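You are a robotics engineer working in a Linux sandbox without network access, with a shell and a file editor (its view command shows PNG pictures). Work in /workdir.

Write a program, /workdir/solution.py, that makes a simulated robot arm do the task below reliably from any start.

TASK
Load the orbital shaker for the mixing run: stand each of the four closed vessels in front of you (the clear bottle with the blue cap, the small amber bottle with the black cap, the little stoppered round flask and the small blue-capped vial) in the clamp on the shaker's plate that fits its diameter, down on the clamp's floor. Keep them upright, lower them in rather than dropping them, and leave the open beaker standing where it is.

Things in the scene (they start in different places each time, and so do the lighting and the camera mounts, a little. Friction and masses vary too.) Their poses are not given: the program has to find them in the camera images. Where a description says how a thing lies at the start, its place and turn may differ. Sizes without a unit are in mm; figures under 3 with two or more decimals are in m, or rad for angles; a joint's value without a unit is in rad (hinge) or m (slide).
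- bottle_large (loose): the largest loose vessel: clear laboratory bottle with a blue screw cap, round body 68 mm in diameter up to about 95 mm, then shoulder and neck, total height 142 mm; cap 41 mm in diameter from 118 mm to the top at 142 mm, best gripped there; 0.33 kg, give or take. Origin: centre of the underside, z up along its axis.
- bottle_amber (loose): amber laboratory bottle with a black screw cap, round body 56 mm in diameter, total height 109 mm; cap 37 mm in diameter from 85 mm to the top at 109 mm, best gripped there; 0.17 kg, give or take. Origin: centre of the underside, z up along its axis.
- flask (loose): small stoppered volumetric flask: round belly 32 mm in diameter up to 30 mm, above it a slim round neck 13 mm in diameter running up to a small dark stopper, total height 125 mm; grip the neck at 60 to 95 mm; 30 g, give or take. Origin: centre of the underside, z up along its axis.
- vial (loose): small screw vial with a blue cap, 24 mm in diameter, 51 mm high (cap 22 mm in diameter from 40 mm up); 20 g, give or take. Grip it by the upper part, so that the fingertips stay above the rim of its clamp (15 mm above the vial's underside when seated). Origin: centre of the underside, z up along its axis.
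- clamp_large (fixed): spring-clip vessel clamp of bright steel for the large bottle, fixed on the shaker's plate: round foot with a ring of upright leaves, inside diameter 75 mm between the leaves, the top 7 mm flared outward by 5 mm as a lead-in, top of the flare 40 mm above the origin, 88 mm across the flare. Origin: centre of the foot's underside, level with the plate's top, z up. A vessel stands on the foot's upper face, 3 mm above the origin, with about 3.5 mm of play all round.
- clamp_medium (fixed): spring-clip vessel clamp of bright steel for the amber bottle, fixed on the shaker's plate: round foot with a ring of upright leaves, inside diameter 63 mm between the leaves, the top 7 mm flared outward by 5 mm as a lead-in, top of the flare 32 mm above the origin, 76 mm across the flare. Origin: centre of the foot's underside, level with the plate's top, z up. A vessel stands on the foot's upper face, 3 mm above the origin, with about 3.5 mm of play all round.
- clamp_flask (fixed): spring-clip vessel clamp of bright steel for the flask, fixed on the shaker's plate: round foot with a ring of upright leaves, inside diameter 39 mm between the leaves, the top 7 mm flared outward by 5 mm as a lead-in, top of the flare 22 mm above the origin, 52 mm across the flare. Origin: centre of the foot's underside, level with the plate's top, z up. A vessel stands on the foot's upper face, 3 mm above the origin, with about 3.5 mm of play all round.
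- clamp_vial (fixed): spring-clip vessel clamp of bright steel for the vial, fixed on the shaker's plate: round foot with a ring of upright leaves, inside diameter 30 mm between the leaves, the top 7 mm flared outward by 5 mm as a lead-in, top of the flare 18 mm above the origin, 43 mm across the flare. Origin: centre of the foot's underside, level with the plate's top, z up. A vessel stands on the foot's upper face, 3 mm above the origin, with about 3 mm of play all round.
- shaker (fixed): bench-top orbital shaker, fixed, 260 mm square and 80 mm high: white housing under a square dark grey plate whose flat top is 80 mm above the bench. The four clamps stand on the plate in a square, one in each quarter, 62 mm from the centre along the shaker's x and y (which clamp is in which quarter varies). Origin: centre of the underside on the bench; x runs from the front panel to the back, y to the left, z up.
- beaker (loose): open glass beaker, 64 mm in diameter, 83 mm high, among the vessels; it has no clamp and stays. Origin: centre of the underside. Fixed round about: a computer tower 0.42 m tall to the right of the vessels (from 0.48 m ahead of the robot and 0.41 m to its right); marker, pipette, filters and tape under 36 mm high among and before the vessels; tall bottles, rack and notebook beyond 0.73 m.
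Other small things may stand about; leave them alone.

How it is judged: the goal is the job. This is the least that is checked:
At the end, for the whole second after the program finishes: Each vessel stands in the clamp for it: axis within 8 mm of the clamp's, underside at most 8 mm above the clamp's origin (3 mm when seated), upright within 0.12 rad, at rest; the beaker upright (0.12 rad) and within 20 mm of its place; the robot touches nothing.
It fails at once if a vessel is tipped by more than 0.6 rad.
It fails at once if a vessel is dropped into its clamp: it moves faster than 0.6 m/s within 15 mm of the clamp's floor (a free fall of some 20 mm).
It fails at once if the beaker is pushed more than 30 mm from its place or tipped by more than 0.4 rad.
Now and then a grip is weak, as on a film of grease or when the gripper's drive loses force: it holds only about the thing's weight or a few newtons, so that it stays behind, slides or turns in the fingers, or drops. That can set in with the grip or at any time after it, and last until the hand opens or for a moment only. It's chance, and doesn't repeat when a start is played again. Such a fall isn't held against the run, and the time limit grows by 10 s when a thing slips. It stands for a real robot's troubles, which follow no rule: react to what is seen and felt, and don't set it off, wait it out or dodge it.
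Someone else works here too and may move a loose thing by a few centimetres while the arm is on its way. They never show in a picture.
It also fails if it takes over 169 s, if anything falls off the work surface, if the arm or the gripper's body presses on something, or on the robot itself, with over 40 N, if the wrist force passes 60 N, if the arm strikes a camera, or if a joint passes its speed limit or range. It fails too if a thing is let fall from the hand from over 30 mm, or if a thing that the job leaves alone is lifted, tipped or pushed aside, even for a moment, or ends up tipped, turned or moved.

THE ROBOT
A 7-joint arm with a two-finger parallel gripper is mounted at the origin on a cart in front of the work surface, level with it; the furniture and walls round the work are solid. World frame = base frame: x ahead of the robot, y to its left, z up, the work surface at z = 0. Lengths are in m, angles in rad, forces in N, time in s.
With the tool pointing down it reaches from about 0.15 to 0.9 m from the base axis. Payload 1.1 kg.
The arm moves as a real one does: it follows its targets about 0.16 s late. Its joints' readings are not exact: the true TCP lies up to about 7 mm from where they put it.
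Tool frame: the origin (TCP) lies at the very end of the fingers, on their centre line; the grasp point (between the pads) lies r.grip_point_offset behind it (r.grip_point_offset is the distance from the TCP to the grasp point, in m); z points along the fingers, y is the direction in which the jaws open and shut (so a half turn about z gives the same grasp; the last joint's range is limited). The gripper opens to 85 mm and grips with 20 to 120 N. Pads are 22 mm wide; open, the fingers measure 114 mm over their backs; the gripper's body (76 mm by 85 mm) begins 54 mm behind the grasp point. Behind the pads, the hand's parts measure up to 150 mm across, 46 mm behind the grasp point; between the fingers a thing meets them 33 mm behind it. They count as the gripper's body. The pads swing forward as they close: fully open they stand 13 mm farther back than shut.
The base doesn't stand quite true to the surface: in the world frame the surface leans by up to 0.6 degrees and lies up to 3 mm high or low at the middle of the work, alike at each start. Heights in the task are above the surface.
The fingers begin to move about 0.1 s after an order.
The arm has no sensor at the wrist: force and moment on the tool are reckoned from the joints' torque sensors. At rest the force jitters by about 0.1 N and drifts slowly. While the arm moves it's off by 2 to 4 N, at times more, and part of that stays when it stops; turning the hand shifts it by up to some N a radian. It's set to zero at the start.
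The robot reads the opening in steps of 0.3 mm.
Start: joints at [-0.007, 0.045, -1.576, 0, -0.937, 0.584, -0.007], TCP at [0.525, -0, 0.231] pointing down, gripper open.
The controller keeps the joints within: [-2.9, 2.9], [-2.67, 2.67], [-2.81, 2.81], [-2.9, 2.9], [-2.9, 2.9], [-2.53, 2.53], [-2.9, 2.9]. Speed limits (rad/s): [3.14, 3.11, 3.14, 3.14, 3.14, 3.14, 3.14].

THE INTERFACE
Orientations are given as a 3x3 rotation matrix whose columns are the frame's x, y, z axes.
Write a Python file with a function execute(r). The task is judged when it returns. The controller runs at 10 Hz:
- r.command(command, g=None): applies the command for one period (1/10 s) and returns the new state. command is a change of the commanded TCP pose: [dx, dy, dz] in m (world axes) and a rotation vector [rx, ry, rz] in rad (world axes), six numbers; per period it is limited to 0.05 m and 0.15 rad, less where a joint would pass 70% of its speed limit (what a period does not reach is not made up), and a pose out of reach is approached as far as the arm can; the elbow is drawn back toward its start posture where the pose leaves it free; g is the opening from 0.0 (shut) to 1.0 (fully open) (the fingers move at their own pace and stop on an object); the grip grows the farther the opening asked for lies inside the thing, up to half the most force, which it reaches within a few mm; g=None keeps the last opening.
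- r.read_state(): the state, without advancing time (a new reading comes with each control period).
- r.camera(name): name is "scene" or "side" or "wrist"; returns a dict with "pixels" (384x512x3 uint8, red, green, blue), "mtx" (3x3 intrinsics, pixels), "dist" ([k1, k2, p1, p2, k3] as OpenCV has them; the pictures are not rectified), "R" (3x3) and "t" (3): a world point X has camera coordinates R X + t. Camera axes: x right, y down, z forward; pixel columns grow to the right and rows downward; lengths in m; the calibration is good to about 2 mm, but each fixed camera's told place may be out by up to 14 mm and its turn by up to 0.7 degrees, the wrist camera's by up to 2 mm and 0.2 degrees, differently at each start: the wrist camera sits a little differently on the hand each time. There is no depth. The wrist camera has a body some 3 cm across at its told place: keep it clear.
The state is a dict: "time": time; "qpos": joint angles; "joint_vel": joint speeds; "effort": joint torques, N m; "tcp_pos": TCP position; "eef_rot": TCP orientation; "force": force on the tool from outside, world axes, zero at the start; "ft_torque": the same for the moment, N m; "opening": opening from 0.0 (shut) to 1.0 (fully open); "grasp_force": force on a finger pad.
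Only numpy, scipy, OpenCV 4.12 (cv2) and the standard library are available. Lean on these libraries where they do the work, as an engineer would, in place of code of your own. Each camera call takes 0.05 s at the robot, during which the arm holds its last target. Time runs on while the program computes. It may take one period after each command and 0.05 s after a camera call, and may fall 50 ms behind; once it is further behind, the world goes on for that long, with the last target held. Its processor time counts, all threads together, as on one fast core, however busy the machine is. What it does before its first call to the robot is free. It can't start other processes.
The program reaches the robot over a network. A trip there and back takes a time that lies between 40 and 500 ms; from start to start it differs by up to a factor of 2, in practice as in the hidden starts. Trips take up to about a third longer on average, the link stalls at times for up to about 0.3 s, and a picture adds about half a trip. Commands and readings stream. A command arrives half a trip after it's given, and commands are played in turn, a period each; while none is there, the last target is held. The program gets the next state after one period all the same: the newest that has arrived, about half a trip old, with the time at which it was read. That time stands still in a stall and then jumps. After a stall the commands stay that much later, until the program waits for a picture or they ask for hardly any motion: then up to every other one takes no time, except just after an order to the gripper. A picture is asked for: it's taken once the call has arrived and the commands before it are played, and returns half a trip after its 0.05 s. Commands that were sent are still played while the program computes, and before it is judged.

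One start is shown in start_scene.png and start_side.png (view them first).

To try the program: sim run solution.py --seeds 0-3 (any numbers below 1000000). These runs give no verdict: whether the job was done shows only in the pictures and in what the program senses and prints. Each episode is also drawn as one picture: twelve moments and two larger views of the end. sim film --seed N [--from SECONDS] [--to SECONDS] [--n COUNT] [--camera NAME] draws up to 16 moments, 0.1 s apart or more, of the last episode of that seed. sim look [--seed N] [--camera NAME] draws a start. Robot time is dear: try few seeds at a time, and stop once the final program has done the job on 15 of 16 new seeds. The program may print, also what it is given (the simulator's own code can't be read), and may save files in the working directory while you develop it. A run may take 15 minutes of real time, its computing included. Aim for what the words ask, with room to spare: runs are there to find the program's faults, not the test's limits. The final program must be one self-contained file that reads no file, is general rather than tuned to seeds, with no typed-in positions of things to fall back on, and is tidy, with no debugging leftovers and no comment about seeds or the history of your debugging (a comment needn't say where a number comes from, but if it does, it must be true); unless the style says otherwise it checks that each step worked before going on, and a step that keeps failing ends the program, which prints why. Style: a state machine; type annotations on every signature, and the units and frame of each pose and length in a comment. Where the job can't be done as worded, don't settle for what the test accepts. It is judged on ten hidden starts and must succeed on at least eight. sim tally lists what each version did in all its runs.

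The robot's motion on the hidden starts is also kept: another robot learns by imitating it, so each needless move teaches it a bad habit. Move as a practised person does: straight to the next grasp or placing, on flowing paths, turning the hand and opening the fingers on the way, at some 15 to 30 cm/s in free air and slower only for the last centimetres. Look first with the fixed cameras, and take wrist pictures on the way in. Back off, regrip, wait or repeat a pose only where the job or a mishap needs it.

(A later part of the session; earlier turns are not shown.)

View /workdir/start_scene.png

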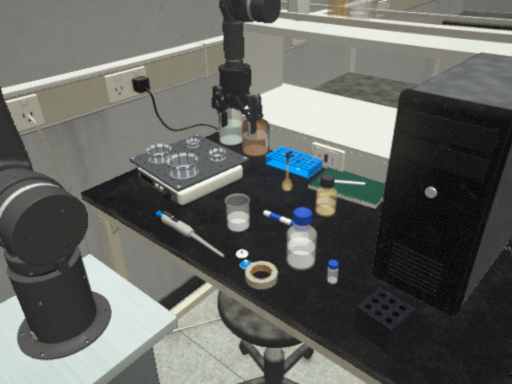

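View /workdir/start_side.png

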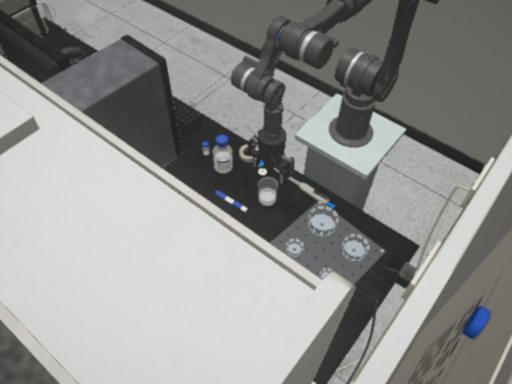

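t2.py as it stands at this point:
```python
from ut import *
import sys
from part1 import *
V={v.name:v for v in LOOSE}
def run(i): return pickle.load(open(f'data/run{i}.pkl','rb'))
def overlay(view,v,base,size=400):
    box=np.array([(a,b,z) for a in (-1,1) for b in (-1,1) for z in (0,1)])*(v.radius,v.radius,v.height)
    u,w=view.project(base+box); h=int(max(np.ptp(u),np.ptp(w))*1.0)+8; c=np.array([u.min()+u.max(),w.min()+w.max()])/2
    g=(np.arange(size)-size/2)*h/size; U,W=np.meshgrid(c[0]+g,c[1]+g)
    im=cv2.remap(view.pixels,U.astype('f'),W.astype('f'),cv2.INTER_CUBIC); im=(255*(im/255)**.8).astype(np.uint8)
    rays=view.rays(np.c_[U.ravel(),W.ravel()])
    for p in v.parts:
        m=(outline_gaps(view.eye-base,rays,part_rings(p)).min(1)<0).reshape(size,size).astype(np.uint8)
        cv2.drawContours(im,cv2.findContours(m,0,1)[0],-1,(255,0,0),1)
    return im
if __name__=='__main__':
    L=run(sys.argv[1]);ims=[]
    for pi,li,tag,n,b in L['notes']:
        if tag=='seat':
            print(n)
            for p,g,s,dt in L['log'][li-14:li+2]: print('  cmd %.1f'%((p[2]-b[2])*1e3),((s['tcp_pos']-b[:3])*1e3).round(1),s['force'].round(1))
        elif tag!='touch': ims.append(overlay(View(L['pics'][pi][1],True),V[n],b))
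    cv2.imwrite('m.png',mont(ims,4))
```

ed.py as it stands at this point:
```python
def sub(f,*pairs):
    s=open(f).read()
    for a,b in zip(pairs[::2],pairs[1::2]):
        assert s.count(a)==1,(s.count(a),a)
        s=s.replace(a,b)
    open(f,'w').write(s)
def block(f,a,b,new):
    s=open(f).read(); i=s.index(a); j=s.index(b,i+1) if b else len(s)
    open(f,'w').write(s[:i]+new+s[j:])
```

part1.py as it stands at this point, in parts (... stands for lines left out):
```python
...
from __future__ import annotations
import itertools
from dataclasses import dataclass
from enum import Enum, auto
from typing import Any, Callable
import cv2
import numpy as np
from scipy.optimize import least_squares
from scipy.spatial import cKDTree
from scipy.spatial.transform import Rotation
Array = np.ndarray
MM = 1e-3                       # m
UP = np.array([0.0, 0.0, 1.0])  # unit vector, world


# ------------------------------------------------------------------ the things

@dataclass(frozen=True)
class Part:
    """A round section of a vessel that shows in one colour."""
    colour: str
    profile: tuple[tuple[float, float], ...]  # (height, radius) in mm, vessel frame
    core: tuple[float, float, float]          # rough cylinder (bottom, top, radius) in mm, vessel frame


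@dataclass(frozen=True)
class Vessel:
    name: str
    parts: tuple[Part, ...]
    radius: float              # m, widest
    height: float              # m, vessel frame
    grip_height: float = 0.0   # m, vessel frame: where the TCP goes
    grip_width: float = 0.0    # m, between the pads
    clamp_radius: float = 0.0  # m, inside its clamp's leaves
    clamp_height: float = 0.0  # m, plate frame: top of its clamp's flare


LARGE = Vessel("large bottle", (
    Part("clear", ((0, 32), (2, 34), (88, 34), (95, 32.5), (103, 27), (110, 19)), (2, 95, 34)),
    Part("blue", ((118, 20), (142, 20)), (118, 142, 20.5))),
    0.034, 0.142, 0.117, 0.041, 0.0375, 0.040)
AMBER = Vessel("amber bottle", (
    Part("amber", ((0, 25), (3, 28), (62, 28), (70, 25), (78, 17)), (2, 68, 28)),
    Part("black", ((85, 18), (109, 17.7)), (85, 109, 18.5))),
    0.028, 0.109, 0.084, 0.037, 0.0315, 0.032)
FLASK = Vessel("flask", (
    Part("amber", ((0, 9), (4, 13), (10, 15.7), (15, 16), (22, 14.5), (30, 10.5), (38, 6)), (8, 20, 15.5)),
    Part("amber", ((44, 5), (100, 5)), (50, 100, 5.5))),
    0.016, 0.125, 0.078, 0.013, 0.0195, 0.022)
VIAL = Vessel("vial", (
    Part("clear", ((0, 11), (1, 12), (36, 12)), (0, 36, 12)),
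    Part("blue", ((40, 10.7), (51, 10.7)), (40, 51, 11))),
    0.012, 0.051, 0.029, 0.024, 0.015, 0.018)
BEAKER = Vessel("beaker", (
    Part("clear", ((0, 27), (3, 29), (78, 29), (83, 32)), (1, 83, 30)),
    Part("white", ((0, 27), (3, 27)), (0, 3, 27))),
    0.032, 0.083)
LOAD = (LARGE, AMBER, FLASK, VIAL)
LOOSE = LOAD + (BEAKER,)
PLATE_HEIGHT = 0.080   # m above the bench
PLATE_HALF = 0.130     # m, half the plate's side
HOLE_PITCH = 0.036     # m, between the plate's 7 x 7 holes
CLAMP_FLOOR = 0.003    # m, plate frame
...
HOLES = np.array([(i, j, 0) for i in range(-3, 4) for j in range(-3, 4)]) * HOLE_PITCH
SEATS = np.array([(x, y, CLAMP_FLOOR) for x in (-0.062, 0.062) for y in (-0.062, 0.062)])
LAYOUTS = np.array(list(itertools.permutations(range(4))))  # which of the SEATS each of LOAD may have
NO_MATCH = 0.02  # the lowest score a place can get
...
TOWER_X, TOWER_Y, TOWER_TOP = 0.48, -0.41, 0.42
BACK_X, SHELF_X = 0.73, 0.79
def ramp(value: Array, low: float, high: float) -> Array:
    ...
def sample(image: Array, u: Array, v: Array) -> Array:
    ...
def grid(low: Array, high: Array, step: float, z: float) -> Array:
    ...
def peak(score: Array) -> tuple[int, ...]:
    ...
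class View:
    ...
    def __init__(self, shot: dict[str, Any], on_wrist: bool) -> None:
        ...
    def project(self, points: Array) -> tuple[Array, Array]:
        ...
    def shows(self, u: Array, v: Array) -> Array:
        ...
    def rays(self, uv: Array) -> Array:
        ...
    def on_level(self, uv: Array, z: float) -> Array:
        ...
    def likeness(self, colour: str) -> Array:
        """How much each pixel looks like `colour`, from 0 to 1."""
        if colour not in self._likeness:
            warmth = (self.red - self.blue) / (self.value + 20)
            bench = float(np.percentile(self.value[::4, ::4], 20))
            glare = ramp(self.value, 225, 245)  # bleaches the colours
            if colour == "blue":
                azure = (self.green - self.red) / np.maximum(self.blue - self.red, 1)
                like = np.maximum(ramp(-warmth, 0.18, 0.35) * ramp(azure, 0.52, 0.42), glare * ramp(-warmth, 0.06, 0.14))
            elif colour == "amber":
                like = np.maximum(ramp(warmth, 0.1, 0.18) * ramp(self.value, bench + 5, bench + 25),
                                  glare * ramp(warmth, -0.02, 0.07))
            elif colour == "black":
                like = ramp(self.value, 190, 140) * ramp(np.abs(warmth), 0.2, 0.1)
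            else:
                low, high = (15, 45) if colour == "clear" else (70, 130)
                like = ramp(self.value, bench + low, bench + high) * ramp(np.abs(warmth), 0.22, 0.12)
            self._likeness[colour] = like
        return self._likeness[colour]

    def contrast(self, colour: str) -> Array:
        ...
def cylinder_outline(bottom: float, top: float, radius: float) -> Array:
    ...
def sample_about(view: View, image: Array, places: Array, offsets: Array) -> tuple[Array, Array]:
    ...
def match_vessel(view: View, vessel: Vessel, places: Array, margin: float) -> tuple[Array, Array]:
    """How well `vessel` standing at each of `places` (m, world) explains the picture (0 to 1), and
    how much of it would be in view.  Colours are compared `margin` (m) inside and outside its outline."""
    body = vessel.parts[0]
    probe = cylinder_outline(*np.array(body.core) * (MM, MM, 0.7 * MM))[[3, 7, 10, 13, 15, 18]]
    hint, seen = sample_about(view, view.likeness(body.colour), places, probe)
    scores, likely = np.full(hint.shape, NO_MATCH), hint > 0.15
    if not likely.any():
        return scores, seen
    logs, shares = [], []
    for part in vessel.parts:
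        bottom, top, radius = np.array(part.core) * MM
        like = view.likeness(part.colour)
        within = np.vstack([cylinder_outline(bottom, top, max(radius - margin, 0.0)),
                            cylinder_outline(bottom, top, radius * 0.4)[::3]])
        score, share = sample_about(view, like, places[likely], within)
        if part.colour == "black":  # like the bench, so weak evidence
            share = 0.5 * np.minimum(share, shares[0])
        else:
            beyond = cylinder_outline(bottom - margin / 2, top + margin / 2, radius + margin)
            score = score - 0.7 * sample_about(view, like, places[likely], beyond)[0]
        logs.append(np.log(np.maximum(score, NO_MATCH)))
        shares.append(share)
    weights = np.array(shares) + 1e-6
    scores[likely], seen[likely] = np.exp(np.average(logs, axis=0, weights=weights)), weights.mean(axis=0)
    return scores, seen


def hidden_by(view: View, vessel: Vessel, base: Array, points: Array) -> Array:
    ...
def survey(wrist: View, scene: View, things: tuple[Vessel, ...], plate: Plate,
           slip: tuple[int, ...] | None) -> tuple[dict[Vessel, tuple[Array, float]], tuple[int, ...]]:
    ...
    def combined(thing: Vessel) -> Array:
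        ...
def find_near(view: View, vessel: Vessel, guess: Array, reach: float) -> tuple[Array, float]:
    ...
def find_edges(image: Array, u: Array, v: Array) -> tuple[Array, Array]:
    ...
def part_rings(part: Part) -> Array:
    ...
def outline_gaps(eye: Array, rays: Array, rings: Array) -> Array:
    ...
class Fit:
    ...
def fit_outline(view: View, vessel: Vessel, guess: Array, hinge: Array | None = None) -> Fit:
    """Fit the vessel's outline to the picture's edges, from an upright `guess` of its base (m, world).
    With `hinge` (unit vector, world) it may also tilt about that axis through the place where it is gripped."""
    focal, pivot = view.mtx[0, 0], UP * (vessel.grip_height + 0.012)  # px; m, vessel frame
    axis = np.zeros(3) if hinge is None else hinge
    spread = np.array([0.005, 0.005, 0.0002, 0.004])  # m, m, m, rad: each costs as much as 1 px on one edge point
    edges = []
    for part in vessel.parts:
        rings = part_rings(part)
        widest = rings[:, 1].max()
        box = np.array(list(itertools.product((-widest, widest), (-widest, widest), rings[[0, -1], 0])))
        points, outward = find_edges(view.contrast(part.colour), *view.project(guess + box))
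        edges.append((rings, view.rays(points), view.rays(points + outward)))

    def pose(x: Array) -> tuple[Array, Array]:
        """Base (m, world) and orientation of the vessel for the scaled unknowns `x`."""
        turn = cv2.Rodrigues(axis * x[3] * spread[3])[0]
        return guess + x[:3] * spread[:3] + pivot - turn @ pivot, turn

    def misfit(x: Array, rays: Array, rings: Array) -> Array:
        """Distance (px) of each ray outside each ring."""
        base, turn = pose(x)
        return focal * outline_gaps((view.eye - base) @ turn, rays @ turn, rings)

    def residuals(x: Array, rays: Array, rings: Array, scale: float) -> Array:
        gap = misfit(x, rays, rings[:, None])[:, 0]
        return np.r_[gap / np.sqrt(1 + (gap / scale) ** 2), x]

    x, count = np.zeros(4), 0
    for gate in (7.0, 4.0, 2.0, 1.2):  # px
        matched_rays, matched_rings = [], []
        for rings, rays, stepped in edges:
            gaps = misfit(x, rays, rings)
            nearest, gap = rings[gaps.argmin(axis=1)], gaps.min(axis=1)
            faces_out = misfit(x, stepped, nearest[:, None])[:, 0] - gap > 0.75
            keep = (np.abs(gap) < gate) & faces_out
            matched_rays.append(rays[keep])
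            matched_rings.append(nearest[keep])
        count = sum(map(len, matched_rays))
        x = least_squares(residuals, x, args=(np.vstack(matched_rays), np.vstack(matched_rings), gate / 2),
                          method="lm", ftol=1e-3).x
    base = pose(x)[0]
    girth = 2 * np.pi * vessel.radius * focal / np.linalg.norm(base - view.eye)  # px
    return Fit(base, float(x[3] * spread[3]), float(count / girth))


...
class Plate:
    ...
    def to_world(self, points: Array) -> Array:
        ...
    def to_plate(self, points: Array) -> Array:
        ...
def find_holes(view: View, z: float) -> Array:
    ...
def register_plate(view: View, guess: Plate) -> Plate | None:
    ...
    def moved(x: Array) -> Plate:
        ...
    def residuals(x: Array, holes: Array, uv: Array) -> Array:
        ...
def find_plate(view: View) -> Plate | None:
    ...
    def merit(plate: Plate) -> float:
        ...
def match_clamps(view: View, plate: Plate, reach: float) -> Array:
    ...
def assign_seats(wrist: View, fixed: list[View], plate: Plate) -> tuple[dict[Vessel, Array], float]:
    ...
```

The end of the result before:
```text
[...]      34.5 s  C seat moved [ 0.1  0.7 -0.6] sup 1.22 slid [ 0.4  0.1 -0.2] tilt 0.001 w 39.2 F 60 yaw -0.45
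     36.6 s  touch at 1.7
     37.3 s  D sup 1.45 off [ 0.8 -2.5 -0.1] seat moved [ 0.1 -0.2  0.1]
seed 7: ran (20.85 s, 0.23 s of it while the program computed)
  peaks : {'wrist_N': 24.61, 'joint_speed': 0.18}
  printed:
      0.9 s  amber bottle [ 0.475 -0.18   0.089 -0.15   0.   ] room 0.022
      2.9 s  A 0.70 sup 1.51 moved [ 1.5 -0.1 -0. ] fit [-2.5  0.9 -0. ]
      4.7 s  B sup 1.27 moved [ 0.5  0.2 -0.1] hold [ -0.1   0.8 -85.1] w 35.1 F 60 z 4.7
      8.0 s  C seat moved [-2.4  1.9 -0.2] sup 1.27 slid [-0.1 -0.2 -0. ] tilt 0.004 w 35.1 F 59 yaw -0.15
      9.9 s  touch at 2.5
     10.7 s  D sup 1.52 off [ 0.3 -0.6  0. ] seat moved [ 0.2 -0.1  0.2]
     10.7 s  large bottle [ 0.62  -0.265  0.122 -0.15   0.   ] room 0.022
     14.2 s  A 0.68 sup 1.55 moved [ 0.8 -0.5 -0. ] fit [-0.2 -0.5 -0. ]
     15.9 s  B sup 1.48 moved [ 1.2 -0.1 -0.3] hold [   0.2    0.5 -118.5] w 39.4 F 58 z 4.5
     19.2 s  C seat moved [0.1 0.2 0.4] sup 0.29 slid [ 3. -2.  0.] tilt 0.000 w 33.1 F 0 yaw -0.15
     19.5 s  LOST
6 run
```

```bash
cd /workdir; grep drawn o.txt; sim film --seed 4 --from 12.5 --to 15.5 --n 8; sim film --seed 7 --from 15.8 --to 20.8 --n 12; cat > lg.py <<'E'
from t2 import *
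L=run(sys.argv[1])
for p,g,s,dt in L['log']:
    if float(sys.argv[2])<s['time']<float(sys.argv[3]): print('%.2f'%s['time'],(p*1e3).round(0),(s['tcp_pos']*1e3).round(0),s['force'].round(1),'w %.1f F %.1f'%(s['opening']*85,s['grasp_force']))
E
python3 lg.py 7 15.3 19; echo; python3 lg.py 3 23.5 26.6|cut -c1-5,45-; ls data/run*
```

```text
seed 2 drawn, picture: /workdir/pics/film_57_2.png
seed 3 drawn, picture: /workdir/pics/film_57_3.png
seed 4 drawn, picture: /workdir/pics/film_57_4.png
seed 5 drawn, picture: /workdir/pics/film_57_5.png
seed 6 drawn, picture: /workdir/pics/film_57_6.png
seed 7 drawn, picture: /workdir/pics/film_57_7.png
picture: /workdir/pics/part_0_4.png
picture: /workdir/pics/part_1_7.png
15.37 [ 621. -266.  122.] [ 621. -265.  127.] [-0.3 -2.4  0.6] w 69.0 F 0.0
15.47 [ 621. -266.  122.] [ 621. -265.  124.] [-1.3 -0.2  0.4] w 69.0 F 0.0
15.57 [ 621. -266.  122.] [ 621. -266.  123.] [-1.4 -0.3  1.5] w 59.7 F 0.0
16.03 [ 621. -266.  123.] [ 622. -266.  123.] [-4.3 -0.1 21.5] w 39.4 F 57.7
16.12 [ 621. -266.  127.] [ 622. -266.  123.] [-4.5 -0.2 21.5] w 39.4 F 57.7
16.22 [ 621. -265.  137.] [ 622. -266.  123.] [-1.6  1.  22.5] w 39.4 F 58.8
16.33 [ 621. -262.  152.] [ 622. -266.  124.] [-1.2  1.1 17.1] w 39.4 F 57.3
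16.40 [ 621. -254.  168.] [ 622. -266.  124.] [-0.4  0.7 12.3] w 39.4 F 53.0
16.52 [ 621. -239.  182.] [ 620. -265.  129.] [ 0.  -0.1 -3.8] w 39.2 F 44.1
16.61 [ 620. -219.  193.] [ 618. -264.  138.] [-0.7 -1.4 -4.8] w 38.2 F 50.7
16.73 [ 620. -194.  199.] [ 620. -257.  159.] [-0.1 -1.1  0.3] w 33.1 F 0.0
16.77 [ 620. -167.  205.] [ 621. -252.  168.] [ 1.4 -1.5  0.6] w 33.1 F 0.0
16.93 [ 620. -140.  210.] [ 623. -225.  191.] [-0.4 -1.5 -0.3] w 33.1 F 0.0
17.01 [ 620. -114.  215.] [ 624. -210.  198.] [ 0.6 -1.4 -0.1] w 33.1 F 0.0
17.12 [620. -87. 221.] [ 624. -181.  205.] [ 0.1  0.3 -1.6] w 33.1 F 0.0
17.22 [620. -60. 226.] [ 623. -156.  210.] [ 1.2 -1.3  0.8] w 33.1 F 0.0
17.32 [619. -33. 231.] [ 623. -127.  216.] [-2.1 -1.9 -0.7] w 33.1 F 0.0
17.43 [619.  -7. 236.] [ 623. -101.  222.] [-0.1 -1.3  0.8] w 33.1 F 0.0
17.52 [619.  20. 242.] [623. -76. 226.] [ 0.2 -0.1  0. ] w 33.1 F 0.0
17.57 [619.  47. 247.] [623. -60. 229.] [0.4 0.4 1.1] w 33.1 F 0.0
17.72 [619.  74. 252.] [621. -22. 235.] [-1.3 -1.3  0.1] w 33.1 F 0.0
17.78 [619. 101. 256.] [620.  -4. 237.] [-0.7  0.4 -0.2] w 33.1 F 0.0
17.93 [618. 128. 259.] [619.  34. 244.] [-1.  -0.4  0.4] w 33.1 F 0.0
17.99 [618. 155. 261.] [619.  52. 249.] [ 0.1 -1.7  0.4] w 33.1 F 0.0
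18.12 [618. 182. 262.] [619.  87. 258.] [-0.7  1.  -0.2] w 33.1 F 0.0
18.22 [618. 209. 262.] [618. 112. 262.] [-2.3 -2.   1. ] w 33.1 F 0.0
18.32 [618. 236. 262.] [617. 139. 264.] [-0.9  0.1  0.6] w 33.1 F 0.0
18.43 [618. 258. 262.] [616. 168. 265.] [ 0.1 -3.   0.9] w 33.1 F 0.0
18.52 [618. 275. 262.] [616. 195. 266.] [-0.1 -0.7 -0.5] w 33.1 F 0.0
18.62 [618. 285. 262.] [616. 219. 266.] [-0.8  0.6  1.3] w 33.1 F 0.0
18.71 [617. 290. 262.] [616. 242. 266.] [ 0.7 -0.3  0.4] w 33.1 F 0.0
18.82 [617. 291. 262.] [616. 265. 266.] [0.6 0.3 0.6] w 33.1 F 0.0

23.88] [ 0.1 -1.3 -2. ] w 21.2 F 22.2
23.96] [ 0.1 -1.1 -2. ] w 21.5 F 19.3
24.06] [ 0.1 -1.  -2. ] w 21.5 F 19.1
24.17] [ 0.4 -1.3 -2.1] w 21.5 F 19.1
24.27] [-0.3 -0.5 -3.2] w 21.5 F 19.1
24.37] [-0.4 -0.7 -2.4] w 21.5 F 19.1
24.45] [ 1.  -3.3 -3.7] w 21.5 F 19.1
24.54] [-0.4 -1.5 -1.9] w 21.5 F 19.1
24.67] [-0.7 -1.1 -2.2] w 21.5 F 19.1
24.77-0.  -3.1 -3.5] w 21.5 F 19.1
24.85-1.2 -1.3 -2.3] w 21.5 F 19.1
24.97 0.2 -0.9 -2.3] w 21.5 F 19.1
25.05 1.3 -0.3 -0.3] w 21.5 F 19.1
25.168 -2.3 -1.9] w 21.5 F 19.1
25.254 -1.  -2.7] w 21.5 F 19.1
25.363 -2.1 -2.9] w 21.5 F 19.1
25.478 -2.2 -1.6] w 21.5 F 19.1
25.574 -1.1 -3.9] w 21.5 F 19.1
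25.683 -3.5 -1.4] w 21.5 F 19.1
25.767 -1.1 -2.3] w 21.5 F 19.1
25.872 -2.5 -1.4] w 21.5 F 19.1
25.963 -0.5 -4. ] w 21.5 F 19.1
26.051 -1.4 -3. ] w 21.5 F 19.1
26.433 -1.3 -2. ] w 21.5 F 19.1
26.531 -0.7 -2.6] w 21.5 F 19.1
data/run0.pkl
data/run1.pkl
data/run2.pkl
data/run3.pkl
data/run4.pkl
data/run5.pkl
data/run6.pkl
data/run7.pkl
```

View /workdir/pics/part_0_4.png

View /workdir/pics/part_1_7.png

```bash
cd /workdir; python3 - <<'E'
from t2 import *
L=run(4);L5=run(5);L3=run(3)
def pic(L,tag,n): return [L['pics'][x[0]][1]['pixels'] for x in L['notes'] if x[2]==tag and x[3]==n][0]
cv2.imwrite('m.png',mont([L['pics'][-1][1]['pixels'],pic(L,'B','flask'),pic(L,'C','flask'),pic(L3,'B','vial'),pic(L5,'B','amber bottle'),pic(L5,'C','amber bottle')],3))
for p,g,s,dt in L['log'][-30::2]:
    R=s['eef_rot'];q=s['qpos'];ax=R@[np.sin(q[6]),np.cos(q[6]),0]
    print('%.1f'%s['time'],s['tcp_pos'].round(3),s['force'].round(1),q.round(2),ax.round(2),'%.2f %.2f'%(np.arctan2(ax[0],-ax[1]),np.arctan2(p[1],p[0])))
E
python3 lg.py 5 33 37.5 | awk 'NR%2'
```

View /workdir/m.png

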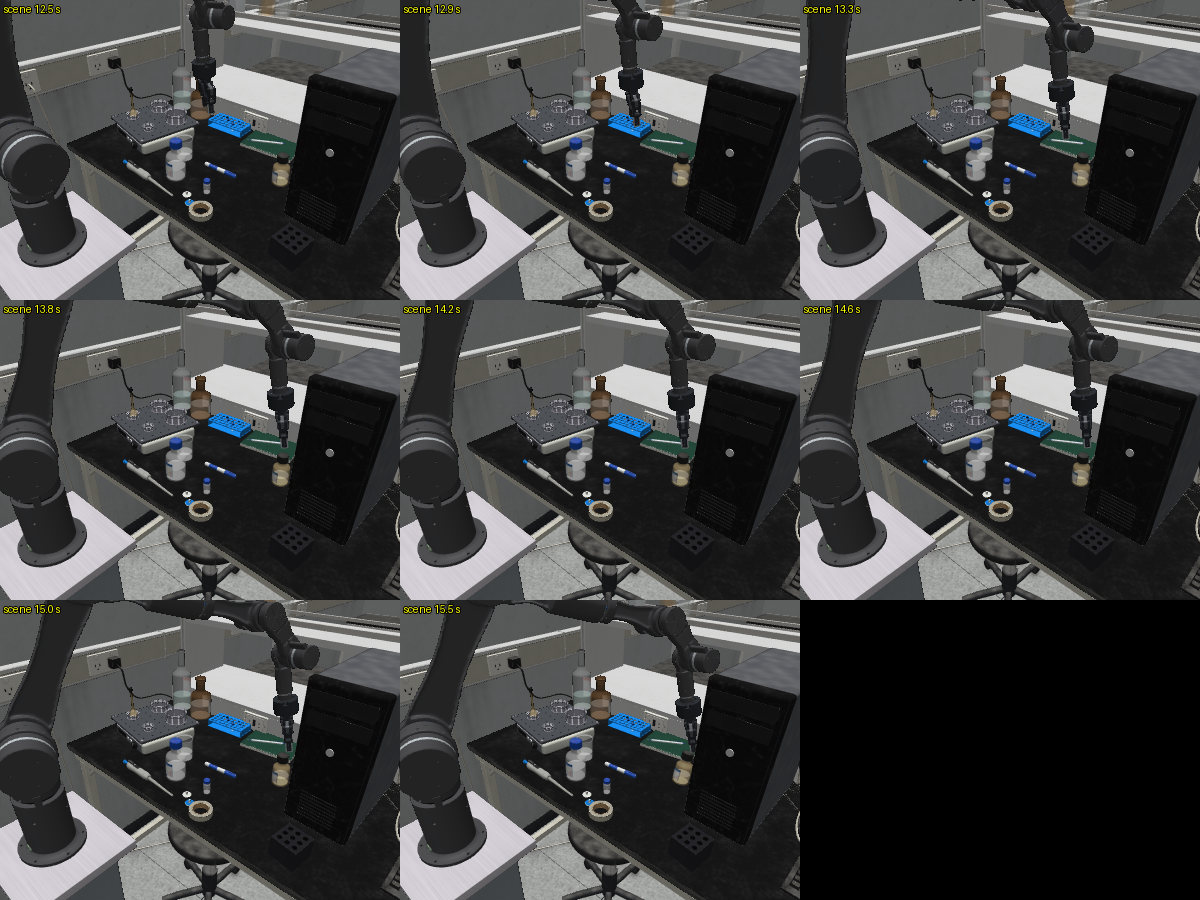

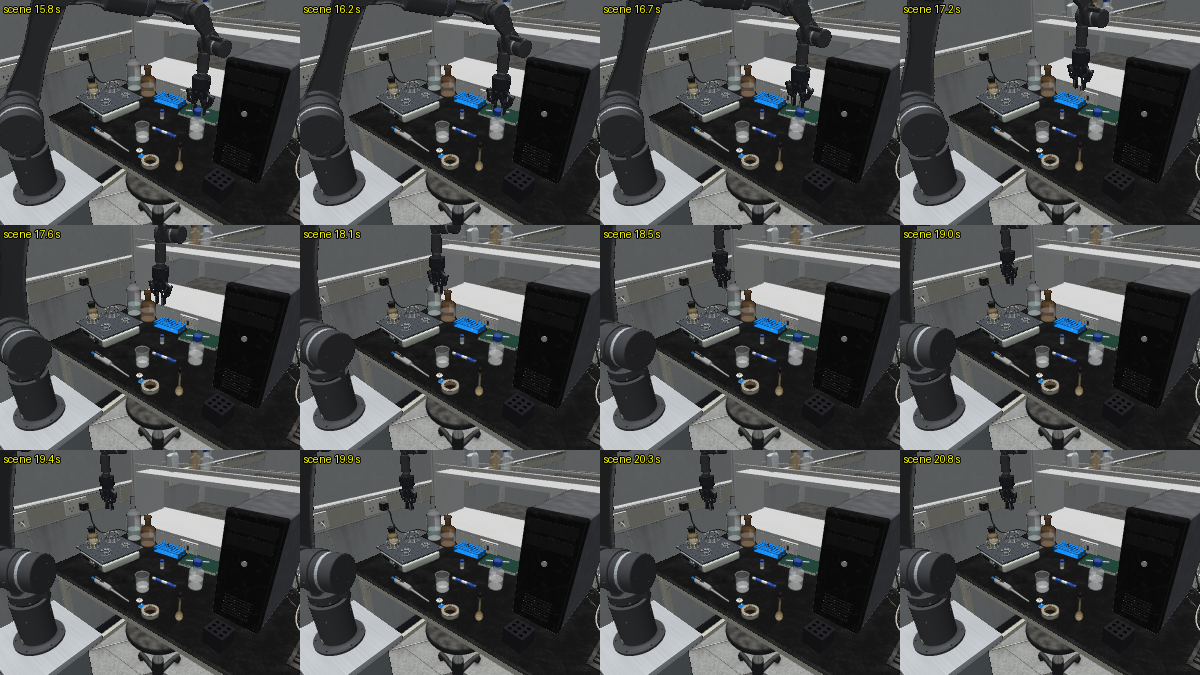

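```text
12.0 [0.557 0.077 0.216] [2.4 3.6 1.2] [ 0.16  0.09 -1.57 -0.04 -0.89  0.54  0.53] [ 0.16 -0.99  0.04] 0.16 -0.05
12.2 [0.567 0.022 0.21 ] [ 0.6  3.2 -0.6] [ 0.07  0.09 -1.58 -0.05 -0.87  0.51  0.54] [ 0.07 -1.    0.05] 0.07 -0.14
12.4 [ 0.574 -0.013  0.207] [2.4 3.5 0.6] [ 0.01  0.1  -1.59 -0.05 -0.86  0.5   0.54] [ 0.01 -1.    0.05] 0.01 -0.22
12.6 [ 0.582 -0.075  0.194] [1.9 3.4 1.2] [-0.09  0.12 -1.58 -0.07 -0.84  0.49  0.55] [-0.08 -0.99  0.07] -0.08 -0.30
12.8 [ 0.592 -0.129  0.185] [ 1.8  3.  -0.3] [-0.17  0.16 -1.56 -0.08 -0.82  0.48  0.57] [-0.16 -0.98  0.08] -0.16 -0.37
13.0 [ 0.601 -0.18   0.178] [ 0.9  4.4 -0.4] [-0.24  0.21 -1.53 -0.09 -0.8   0.47  0.59] [-0.22 -0.97  0.09] -0.22 -0.43
13.2 [ 0.612 -0.234  0.17 ] [ 1.6  1.1 -1. ] [-0.31  0.27 -1.49 -0.11 -0.77  0.47  0.62] [-0.28 -0.95  0.11] -0.29 -0.46
13.4 [ 0.622 -0.279  0.163] [-0.2  3.4 -1.3] [-0.36  0.32 -1.44 -0.12 -0.75  0.47  0.65] [-0.33 -0.94  0.12] -0.34 -0.47
14.0 [ 0.631 -0.319  0.154] [ 2.6  3.6 -0.2] [-0.4   0.38 -1.39 -0.14 -0.73  0.48  0.68] [-0.36 -0.92  0.13] -0.38 -0.47
14.2 [ 0.631 -0.32   0.153] [ 2.6  4.4 -0.9] [-0.4   0.38 -1.39 -0.14 -0.72  0.48  0.68] [-0.36 -0.92  0.13] -0.38 -0.45
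14.4 [ 0.635 -0.321  0.152] [2.1 3.2 0.1] [-0.4   0.39 -1.38 -0.14 -0.72  0.49  0.69] [-0.36 -0.92  0.13] -0.38 -0.44
14.6 [ 0.651 -0.319  0.145] [1.6 4.2 0.9] [-0.39  0.43 -1.34 -0.14 -0.71  0.5   0.7 ] [-0.35 -0.93  0.14] -0.36 -0.44
14.8 [ 0.67  -0.315  0.132] [0.9 3.6 1.3] [-0.37  0.48 -1.31 -0.14 -0.69  0.5   0.72] [-0.33 -0.93  0.14] -0.35 -0.44
15.0 [ 0.678 -0.315  0.114] [2.1 1.2 0.5] [-0.37  0.51 -1.3  -0.14 -0.68  0.49  0.73] [-0.33 -0.93  0.14] -0.34 -0.44
15.2 [ 0.684 -0.319  0.107] [ 0.5  3.3 35.7] [-0.37  0.51 -1.31 -0.15 -0.66  0.47  0.73] [-0.32 -0.94  0.15] -0.33 -0.44
33.03 [699.  -2.  89.] [699.  -2.  94.] [ 0.8 -1.1  1.1] w 65.0 F 0.0
33.23 [699.  -2.  89.] [700.  -2.  90.] [ 3.4 -1.8  0. ] w 59.2 F 0.0
33.68 [699.  -2.  90.] [701.  -2.  91.] [-3.3 -0.7 24.7] w 35.9 F 56.8
33.88 [699.  -2. 105.] [701.  -2.  91.] [-3.1 -0.6 21.9] w 35.9 F 56.1
34.08 [699.  -2. 145.] [700.  -2.  94.] [1.  2.4 2.8] w 35.1 F 53.2
34.27 [694.   8. 190.] [697.  -2. 117.] [-0.2 -0.7 -3.6] w 34.9 F 54.3
34.49 [678.  40. 212.] [698.   1. 171.] [ 2.3 -1.3 -1.1] w 34.9 F 54.3
34.68 [654.  88. 217.] [689.  23. 203.] [ 0.9 -2.  -2. ] w 34.9 F 54.3
34.86 [632. 133. 219.] [672.  59. 218.] [ 0.2 -2.5 -2. ] w 34.9 F 54.3
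35.08 [619. 158. 219.] [645. 110. 222.] [ 0.2 -2.1 -1.8] w 34.9 F 54.4
35.27 [617. 163. 219.] [627. 146. 223.] [ 0.4 -0.7 -2.5] w 34.9 F 54.4
35.73 [617. 163. 217.] [617. 163. 220.] [ 0.9 -0.5 -0.3] w 34.9 F 54.4
35.93 [617. 164. 207.] [617. 163. 219.] [ 1.  -0.2 -1.1] w 34.9 F 54.4
36.15 [617. 164. 195.] [616. 163. 215.] [ 1.7  0.4 -1.6] w 34.9 F 54.4
36.35 [617. 164. 183.] [617. 164. 203.] [ 0.5 -1.4 -0.1] w 34.9 F 54.4
36.55 [617. 164. 177.] [617. 164. 190.] [ 0.3 -2.5 -2.6] w 34.9 F 54.3
36.75 [617. 164. 176.] [617. 164. 180.] [-0.  -1.4 -1.4] w 34.9 F 54.3
36.92 [617. 164. 179.] [619. 164. 179.] [-0.9 -3.7  6.4] w 34.9 F 56.2
37.15 [617. 164. 179.] [619. 164. 179.] [-1.1 -3.8  6.2] w 34.9 F 56.5
```

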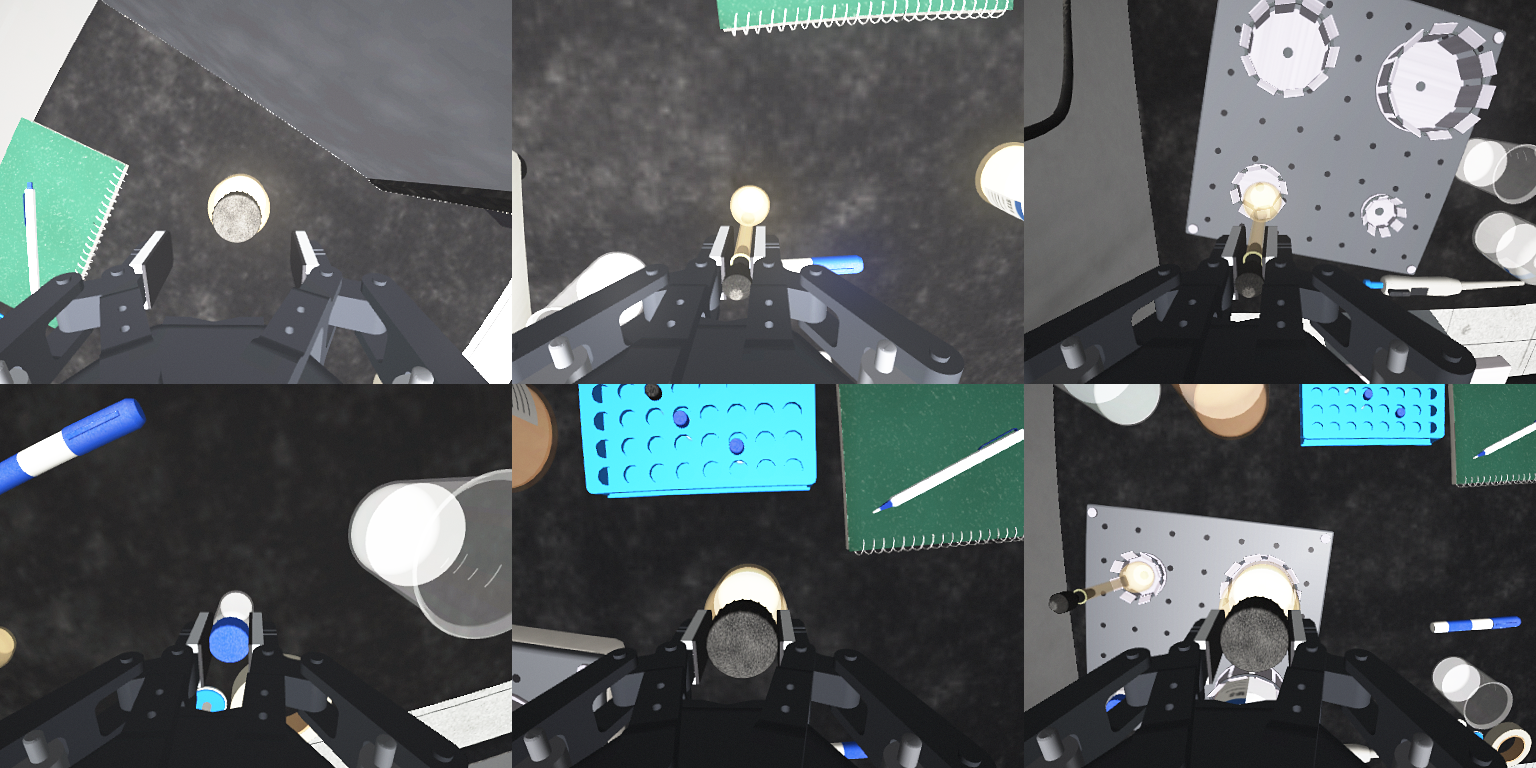

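```bash
cd /workdir; export OMP_NUM_THREADS=1 OPENBLAS_NUM_THREADS=1; python3 - <<'E'
from ed import *
sub('part1.py',
"    core: tuple[float, float, float]          # rough cylinder (bottom, top, radius) in mm, vessel frame",
"    core: tuple[float, ...] = ()              # cylinder (bottom, top, radius) to search for, if any; likewise",
'(85, 109, 18.5))),','(85, 109, 18)),\n    Part("grey", ((108.8, 17), (109, 17)))),',
'(50, 100, 5.5))),','(50, 100, 5.5)),\n    Part("grey", ((124.8, 3), (125, 3)))),',
"""    for part in vessel.parts:
        bottom""","""    for part in (p for p in vessel.parts if p.core):
        bottom""",
"glare * ramp(warmth, -0.02, 0.07))","glare * np.maximum(ramp(warmth, -0.02, 0.07), 0.8 * ramp(bench, 35, 60)))",
"ramp(self.value, 190, 140) *","ramp(self.value, min(6 * bench, 255), min(4.5 * bench, 235)) *",
"self._likeness[colour] = like","self._likeness[colour] = like.astype(np.float32)",
"spread = np.array([0.005, 0.005, 0.0002, 0.004])","spread = np.array([0.005, 0.005, 1e-6, 0.0] if hinge is None else [0.001, 0.001, 0.004, 0.015])")
E
cat > cal.py <<'E'
from t2 import *
import collections
acc=collections.defaultdict(list)
for i in (2,3,4,5,6,7):
    L=run(i)
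    for pi,li,tag,n,b in L['notes']:
        if tag not in 'ABD': continue
        v=V[n];view=View(L['pics'][pi][1],True); f=fit_outline(view,v,b-UP*(0 if tag=='D' else .0023))
        if f.support<.6: continue
        for k,p in enumerate(v.parts):
            if tag=='D' and p.colour in('clear','amber'): continue
            rg=part_rings(p); pts,o=find_edges(view.contrast(p.colour),np.array([150,330]),np.array([100,320]))
            r=view.rays(pts);e=view.eye-f.base
            G=outline_gaps(e,r,rg);j=G.argmin(1);g=G.min(1)*278
            ok=(abs(g)<2.5)&(outline_gaps(e,view.rays(pts+o),rg).min(1)*278-g>.75)
            mm=G.min(1)*(rg[j,0]-e[2])/r[:,2]*1e3
            kn=np.array(p.profile)[:,0]
            for a,z in zip(mm[ok],rg[j[ok],0]*1e3): acc[n,k,kn[abs(kn-z).argmin()],tag].append(a)
keys=sorted({k[:3] for k in acc})
for k in keys: print(k[0],k[1],k[2],' '.join('%s %5.2f±%.2f (%4d)'%(t,np.median(acc[k+(t,)]),np.std(acc[k+(t,)]),len(acc[k+(t,)])) for t in 'ABD' if k+(t,) in acc))
E
python3 cal.py; python3 - <<'E'
from t2 import *
for i in range(8):
    L=run(i); print(i,[(x[3][:2],L['log'][x[1]][2]['force'].round(0).tolist()) for x in L['notes'] if x[2]=='B'])
E
```

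```text
amber bottle 0 3 A -0.32±1.38 ( 502) B -0.34±1.01 ( 586)
amber bottle 0 62 A -0.11±0.96 ( 502) B -0.01±0.84 ( 424)
amber bottle 0 70 A  0.21±0.00 (   1) B  1.22±0.00 (   1)
amber bottle 1 85.0 A -0.15±0.47 ( 384) B -0.23±0.47 ( 484) D -0.56±0.55 ( 505)
amber bottle 1 109.0 A  0.57±0.63 (  97) B  0.51±0.70 (  88) D  0.25±0.30 ( 403)
amber bottle 2 108.8 A  0.38±0.38 ( 325) B  0.37±0.45 ( 540) D  0.07±0.28 ( 545)
amber bottle 2 109.0 A  0.07±0.40 ( 459) B  0.01±0.37 ( 649) D  0.07±0.30 ( 488)
flask 0 10.0 A -0.14±0.30 ( 192) B -0.11±0.21 ( 286)
flask 0 15.0 A -0.65±0.33 ( 201) B -0.31±0.35 ( 180)
flask 0 22.0 A -0.58±0.80 ( 132) B -0.35±0.43 ( 244)
flask 1 44 A  0.53±0.87 (  34) B -0.62±0.66 ( 165)
flask 1 100 A -0.55±0.60 ( 105) B -0.51±0.55 ( 313)
flask 2 124.8 A -0.66±0.51 (  60) B -0.50±0.36 (  64) D -0.05±0.41 (  91)
flask 2 125.0 A  0.14±0.57 (  78) B  0.04±0.47 (  86) D -0.11±0.43 (  75)
large bottle 0 2.0 A  0.49±1.48 ( 447) B  0.18±1.28 ( 611)
large bottle 0 88.0 A  0.02±1.16 ( 341) B -0.03±0.94 ( 404)
large bottle 0 95.0 A -0.47±1.26 ( 132) B -0.35±0.87 (  98)
large bottle 1 118 A -0.42±0.43 ( 422) B -0.77±0.55 ( 610) D -0.64±0.51 ( 285)
large bottle 1 142 A -0.01±0.22 ( 617) B  0.01±0.20 ( 890) D -0.07±0.24 ( 741)
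vial 0 1 A -0.45±0.87 ( 210) B  0.11±0.74 ( 212)
vial 0 36 A  0.01±0.97 ( 197) B -0.48±0.70 ( 132)
vial 1 40.0 A -0.02±0.32 ( 197) B -0.16±0.33 ( 279) D -0.34±0.34 ( 307)
vial 1 51.0 A  0.02±0.37 ( 239) B -0.09±0.30 ( 350) D -0.01±0.11 ( 377)
0 [('la', [-6.0, 3.0, 25.0]), ('vi', [-4.0, -0.0, 13.0]), ('am', [-4.0, -0.0, 18.0]), ('fl', [-2.0, 1.0, 3.0])]
1 [('la', [-6.0, 2.0, 19.0]), ('am', [-5.0, -0.0, 29.0]), ('fl', [-1.0, 1.0, 3.0]), ('vi', [-3.0, 1.0, 16.0])]
2 [('am', [-1.0, -2.0, 27.0]), ('vi', [-1.0, -1.0, 10.0]), ('fl', [-1.0, -0.0, 10.0]), ('la', [-3.0, -1.0, 22.0])]
3 [('am', [-3.0, 1.0, 18.0]), ('la', [-4.0, -2.0, 14.0]), ('vi', [0.0, -1.0, -2.0]), ('fl', [-1.0, -2.0, 2.0])]
4 [('fl', [2.0, 0.0, 5.0])]
5 [('vi', [-1.0, -2.0, 16.0]), ('fl', [1.0, -2.0, 4.0]), ('la', [-3.0, -1.0, 21.0]), ('am', [-3.0, -1.0, 25.0])]
6 [('fl', [-1.0, -0.0, 5.0]), ('vi', [-2.0, 0.0, 16.0]), ('am', [-4.0, -2.0, 27.0]), ('la', [-5.0, -0.0, 22.0])]
7 [('am', [-5.0, -1.0, 25.0]), ('la', [-4.0, -0.0, 22.0])]
```

```bash
cd /workdir; export OMP_NUM_THREADS=1 OPENBLAS_NUM_THREADS=1; python3 - <<'E'
from ed import *
sub('part1.py','((118, 20), (142, 20))','((119, 19.9), (142, 20))','((85, 18), (109, 17.7))','((85.5, 17.8), (108, 17.8))','((108.8, 17), (109, 17))','((109, 17.1),)',
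'((124.8, 3), (125, 3))','((125, 2.8),)','(10, 15.7), (15, 16), (22, 14.5)','(10, 15.6), (15, 15.6), (22, 14.1)','((44, 5), (100, 5))','((44, 4.5), (100, 4.5))','((40, 10.7), (51','((40.3, 10.7), (51',
'''@dataclass
class Plate:''','''def fit_held(view: View, vessel: Vessel, expected: Array, hinge: Array) -> Fit:
    """Measure a held vessel that may have slid down from `expected` (m, world) or swung about `hinge` (world)."""
    best = fit_outline(view, vessel, expected, hinge)
    if best.support > 1.0 and np.linalg.norm(best.base - expected) < 0.002:
        return best
    for slide in np.arange(0.005, vessel.height - vessel.grip_height, 0.005):  # m
        fit = fit_outline(view, vessel, expected - UP * slide, hinge)
        best = fit if fit.support > 1.1 * best.support else best
    return best


@dataclass
class Plate:''')
E
cat > t3.py <<'E'
from t2 import *
import time
for i in map(int,sys.argv[1:]):
    L=run(i);touch={x[3]:x[4] for x in L['notes'] if x[2]=='touch'}
    for pi,li,tag,n,b in L['notes']:
        if tag not in 'BC': continue
        v=V[n];view=View(L['pics'][pi][1],True);h=-view.rot[0];fr=np.c_[np.cross(h,UP),h,UP]
        if tag=='B':
            b=fit_outline(view,v,b-UP*.0023).base; cam=view.rot@(b-view.eye); f=fit_outline(view,v,b,h)
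            print(i,n[:2],'B free',((f.base-b)@fr*1e3).round(1),'%.3f %.2f'%(f.tilt,f.support),end='  ')
        else:
            e=view.eye+view.rot.T@cam;t=time.process_time(); f=fit_held(view,v,e,h)
            print('C',((f.base-e)@fr*1e3).round(1),'%.3f %.2f'%(f.tilt,f.support),'touch %.1f'%(touch.get(n,0)*1e3-2.3),'%.0fms'%((time.process_time()-t)*1e3))
E
python3 t3.py 2 3 4 5 6 7
```

```text
2 am B free [-1.4 -0.1  0.2] 0.016 2.09  C [-0.3 -0.1  0.2] 0.008 2.03 touch 0.3 14ms
2 vi B free [0.9 0.1 0.4] -0.017 2.05  C [-0.8 -0.2 -1. ] 0.020 1.74 touch 0.8 8ms
2 fl B free [ 0.  -0.  -0.9] -0.018 2.05  C [-0.3 -0.1 -1.8] -0.012 2.09 touch -0.0 9ms
2 la B free [-0.2  0.3 -1.2] -0.006 1.72  C [ 6.2  0.1 -1.7] -0.056 1.93 touch -0.6 72ms
3 am B free [-3.4  0.2  0.7] 0.038 2.47  C [-3.3  0.1  0.7] 0.039 2.39 touch -0.2 79ms
3 la B free [ 2.2  0.1 -1. ] -0.024 2.36  C [ 6.1  0.3 -2. ] -0.056 2.02 touch -0.3 86ms
3 vi B free [-2.9  0.2 -1.8] 0.040 1.99  C [-1.3  0.2 -1.5] 0.005 1.80 touch -9.1 8ms
3 fl B free [-0.3  0.1 -1.2] -0.005 2.28  C [-0.4  0.1 -1.6] -0.009 2.13 touch 0.0 10ms
4 fl B free [ 0.6 -0.3  2.1] -0.001 2.21  C [ 2.2 -0.1 -2.5] -0.028 2.30 touch 2.4 114ms
5 vi B free [-0.9  0.1 -0.7] 0.011 1.98  C [-1.7  0.1 -2. ] 0.018 1.82 touch 0.6 47ms
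5 fl B free [-0.5  0.2 -2.1] -0.009 2.17  C [-0.4  0.2 -2.1] -0.003 2.12 touch 1.2 126ms
5 la B free [ 2.8  0.4 -1.8] -0.033 2.07  C [-0.2 -0.2 -2.7] -0.013 1.88 touch -0.1 74ms
5 am B free [ 0.8 -0.4  1.5] -0.001 2.07  C [ 1.6 -0.2 -4.1] -0.004 2.20 touch 4.7 73ms
6 fl B free [ 0.5 -0.   1.1] -0.005 2.05  C [-0.6  0.1 -1.2] -0.007 2.14 touch -0.4 9ms
6 vi B free [ 0.4  0.1 -0.5] -0.017 2.24  C [-1.7  0.1 -2.5] 0.018 1.70 touch 0.6 51ms
6 am B free [-5.2  0.1 -0.4] 0.046 2.21  C [-2.9 -0.1  0. ] 0.030 2.04 touch 0.5 79ms
6 la B free [ 0.   0.1 -1.1] -0.007 1.81  C [ 6.   0.4 -1.4] -0.052 1.90 touch -0.6 87ms
7 am B free [-0.6 -0.  -0. ] 0.006 2.51  C [-0.3 -0.1 -0.3] 0.004 2.47 touch 0.2 14ms
7 la B free [ 0.3  0.3 -1. ] -0.008 1.93  C [  7.5   2.1 -15.1] -0.046 0.50 touch -2.3 85ms
```

```bash
cd /workdir; export OMP_NUM_THREADS=1 OPENBLAS_NUM_THREADS=1; python3 - <<'E'
from ed import *
sub('part1.py','''    for part in vessel.parts:
        rings''','''    for part in vessel.parts[0 if hinge is None or vessel is FLASK else 1:]:
        rings''',"best.support > 1.0 and np.linalg.norm(best.base - expected) < 0.002","best.support > 1.0 and abs(best.base[2] - expected[2]) < 0.003",
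"[0.001, 0.001, 0.004, 0.015]","[0.002, 0.002, 0.005, 0.04]")
sub('t3.py',"cam=view.rot@(b-view.eye); f=fit_outline(view,v,b,h)","cam=view.rot@(b-view.eye); f=fit_outline(view,v,b,h); d0=(f.base-b)@fr;t0=f.tilt",
"((f.base-e)@fr*1e3).round(1),'%.3f %.2f'%(f.tilt,","(((f.base-e)@fr-d0)*1e3).round(1),'%.3f %.2f'%(f.tilt-t0,")
E
python3 t3.py 2 3 4 5 6 7
```

```text
2 am B free [-1.5 -0.1  0.3] 0.017 1.64  C [ 0.4  0.  -0.2] -0.002 1.61 touch 0.3 11ms
2 vi B free [ 0.5 -0.1  0.5] -0.009 1.29  C [-0.1  0.  -1.9] 0.000 1.33 touch 0.8 7ms
2 fl B free [-0.3  0.1 -2.1] -0.025 2.03  C [-0.3 -0.2 -0.6] 0.009 2.10 touch -0.0 10ms
2 la B free [-4.5  0.2 -1. ] 0.029 1.25  C [ 2.7 -0.1 -0.5] -0.019 1.35 touch -0.6 8ms
3 am B free [-2.3  0.2  0.9] 0.030 1.70  C [ 0.3  0.1 -0.3] -0.002 1.66 touch -0.2 11ms
3 la B free [-3.8  0.1 -0.9] 0.024 1.40  C [ 1.9  0.2 -1. ] -0.015 1.43 touch -0.3 7ms
3 vi B free [-0.8  0.2 -1.7] -0.005 1.30  C [ 0.6 -0.1  0. ] -0.016 1.49 touch -9.1 6ms
3 fl B free [-0.4  0.1 -1.6] -0.007 2.28  C [-0.1 -0.  -0.6] -0.004 2.13 touch 0.0 10ms
4 fl B free [ 0.7 -0.4  2.5] 0.001 2.20  C [ 1.4  0.4 -5.7] -0.032 2.31 touch 2.4 122ms
5 vi B free [ 0.1  0.1 -0.7] -0.011 1.36  C [-0.6  0.1 -1.3] 0.002 1.33 touch 0.6 7ms
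5 fl B free [-0.7  0.2 -2.7] -0.011 2.17  C [ 0.1 -0.   0.2] 0.006 2.13 touch 1.2 11ms
5 la B free [-4.5  0.1 -0.9] 0.029 1.38  C [ 5.1 -0.3 -2. ] -0.049 1.37 touch -0.1 7ms
5 am B free [-0.1 -0.4  1.5] 0.008 1.69  C [ 1.6  0.2 -5.6] -0.011 1.58 touch 4.7 46ms
6 fl B free [ 0.5 -0.   1.1] -0.005 2.05  C [-1.3  0.2 -3. ] -0.005 2.14 touch -0.4 11ms
6 vi B free [ 0.   0.  -0.5] -0.008 1.40  C [ 0.   0.1 -1.9] -0.012 1.28 touch 0.6 6ms
6 am B free [-5.6  0.  -0.4] 0.050 1.60  C [ 0.3 -0.1 -0.2] -0.002 1.66 touch 0.5 9ms
6 la B free [-0.4  0.1 -1.2] -0.004 1.35  C [-0.6  0.2 -0.5] 0.007 1.36 touch -0.6 8ms
7 am B free [0.2 0.  0.1] -0.001 1.64  C [ 0.1 -0.1 -0.3] 0.000 1.65 touch 0.2 9ms
7 la B free [-4.1 -0.1 -0. ] 0.031 1.38  C [ 4.1 -0.7  1. ] -0.032 0.08 touch -2.3 32ms
```

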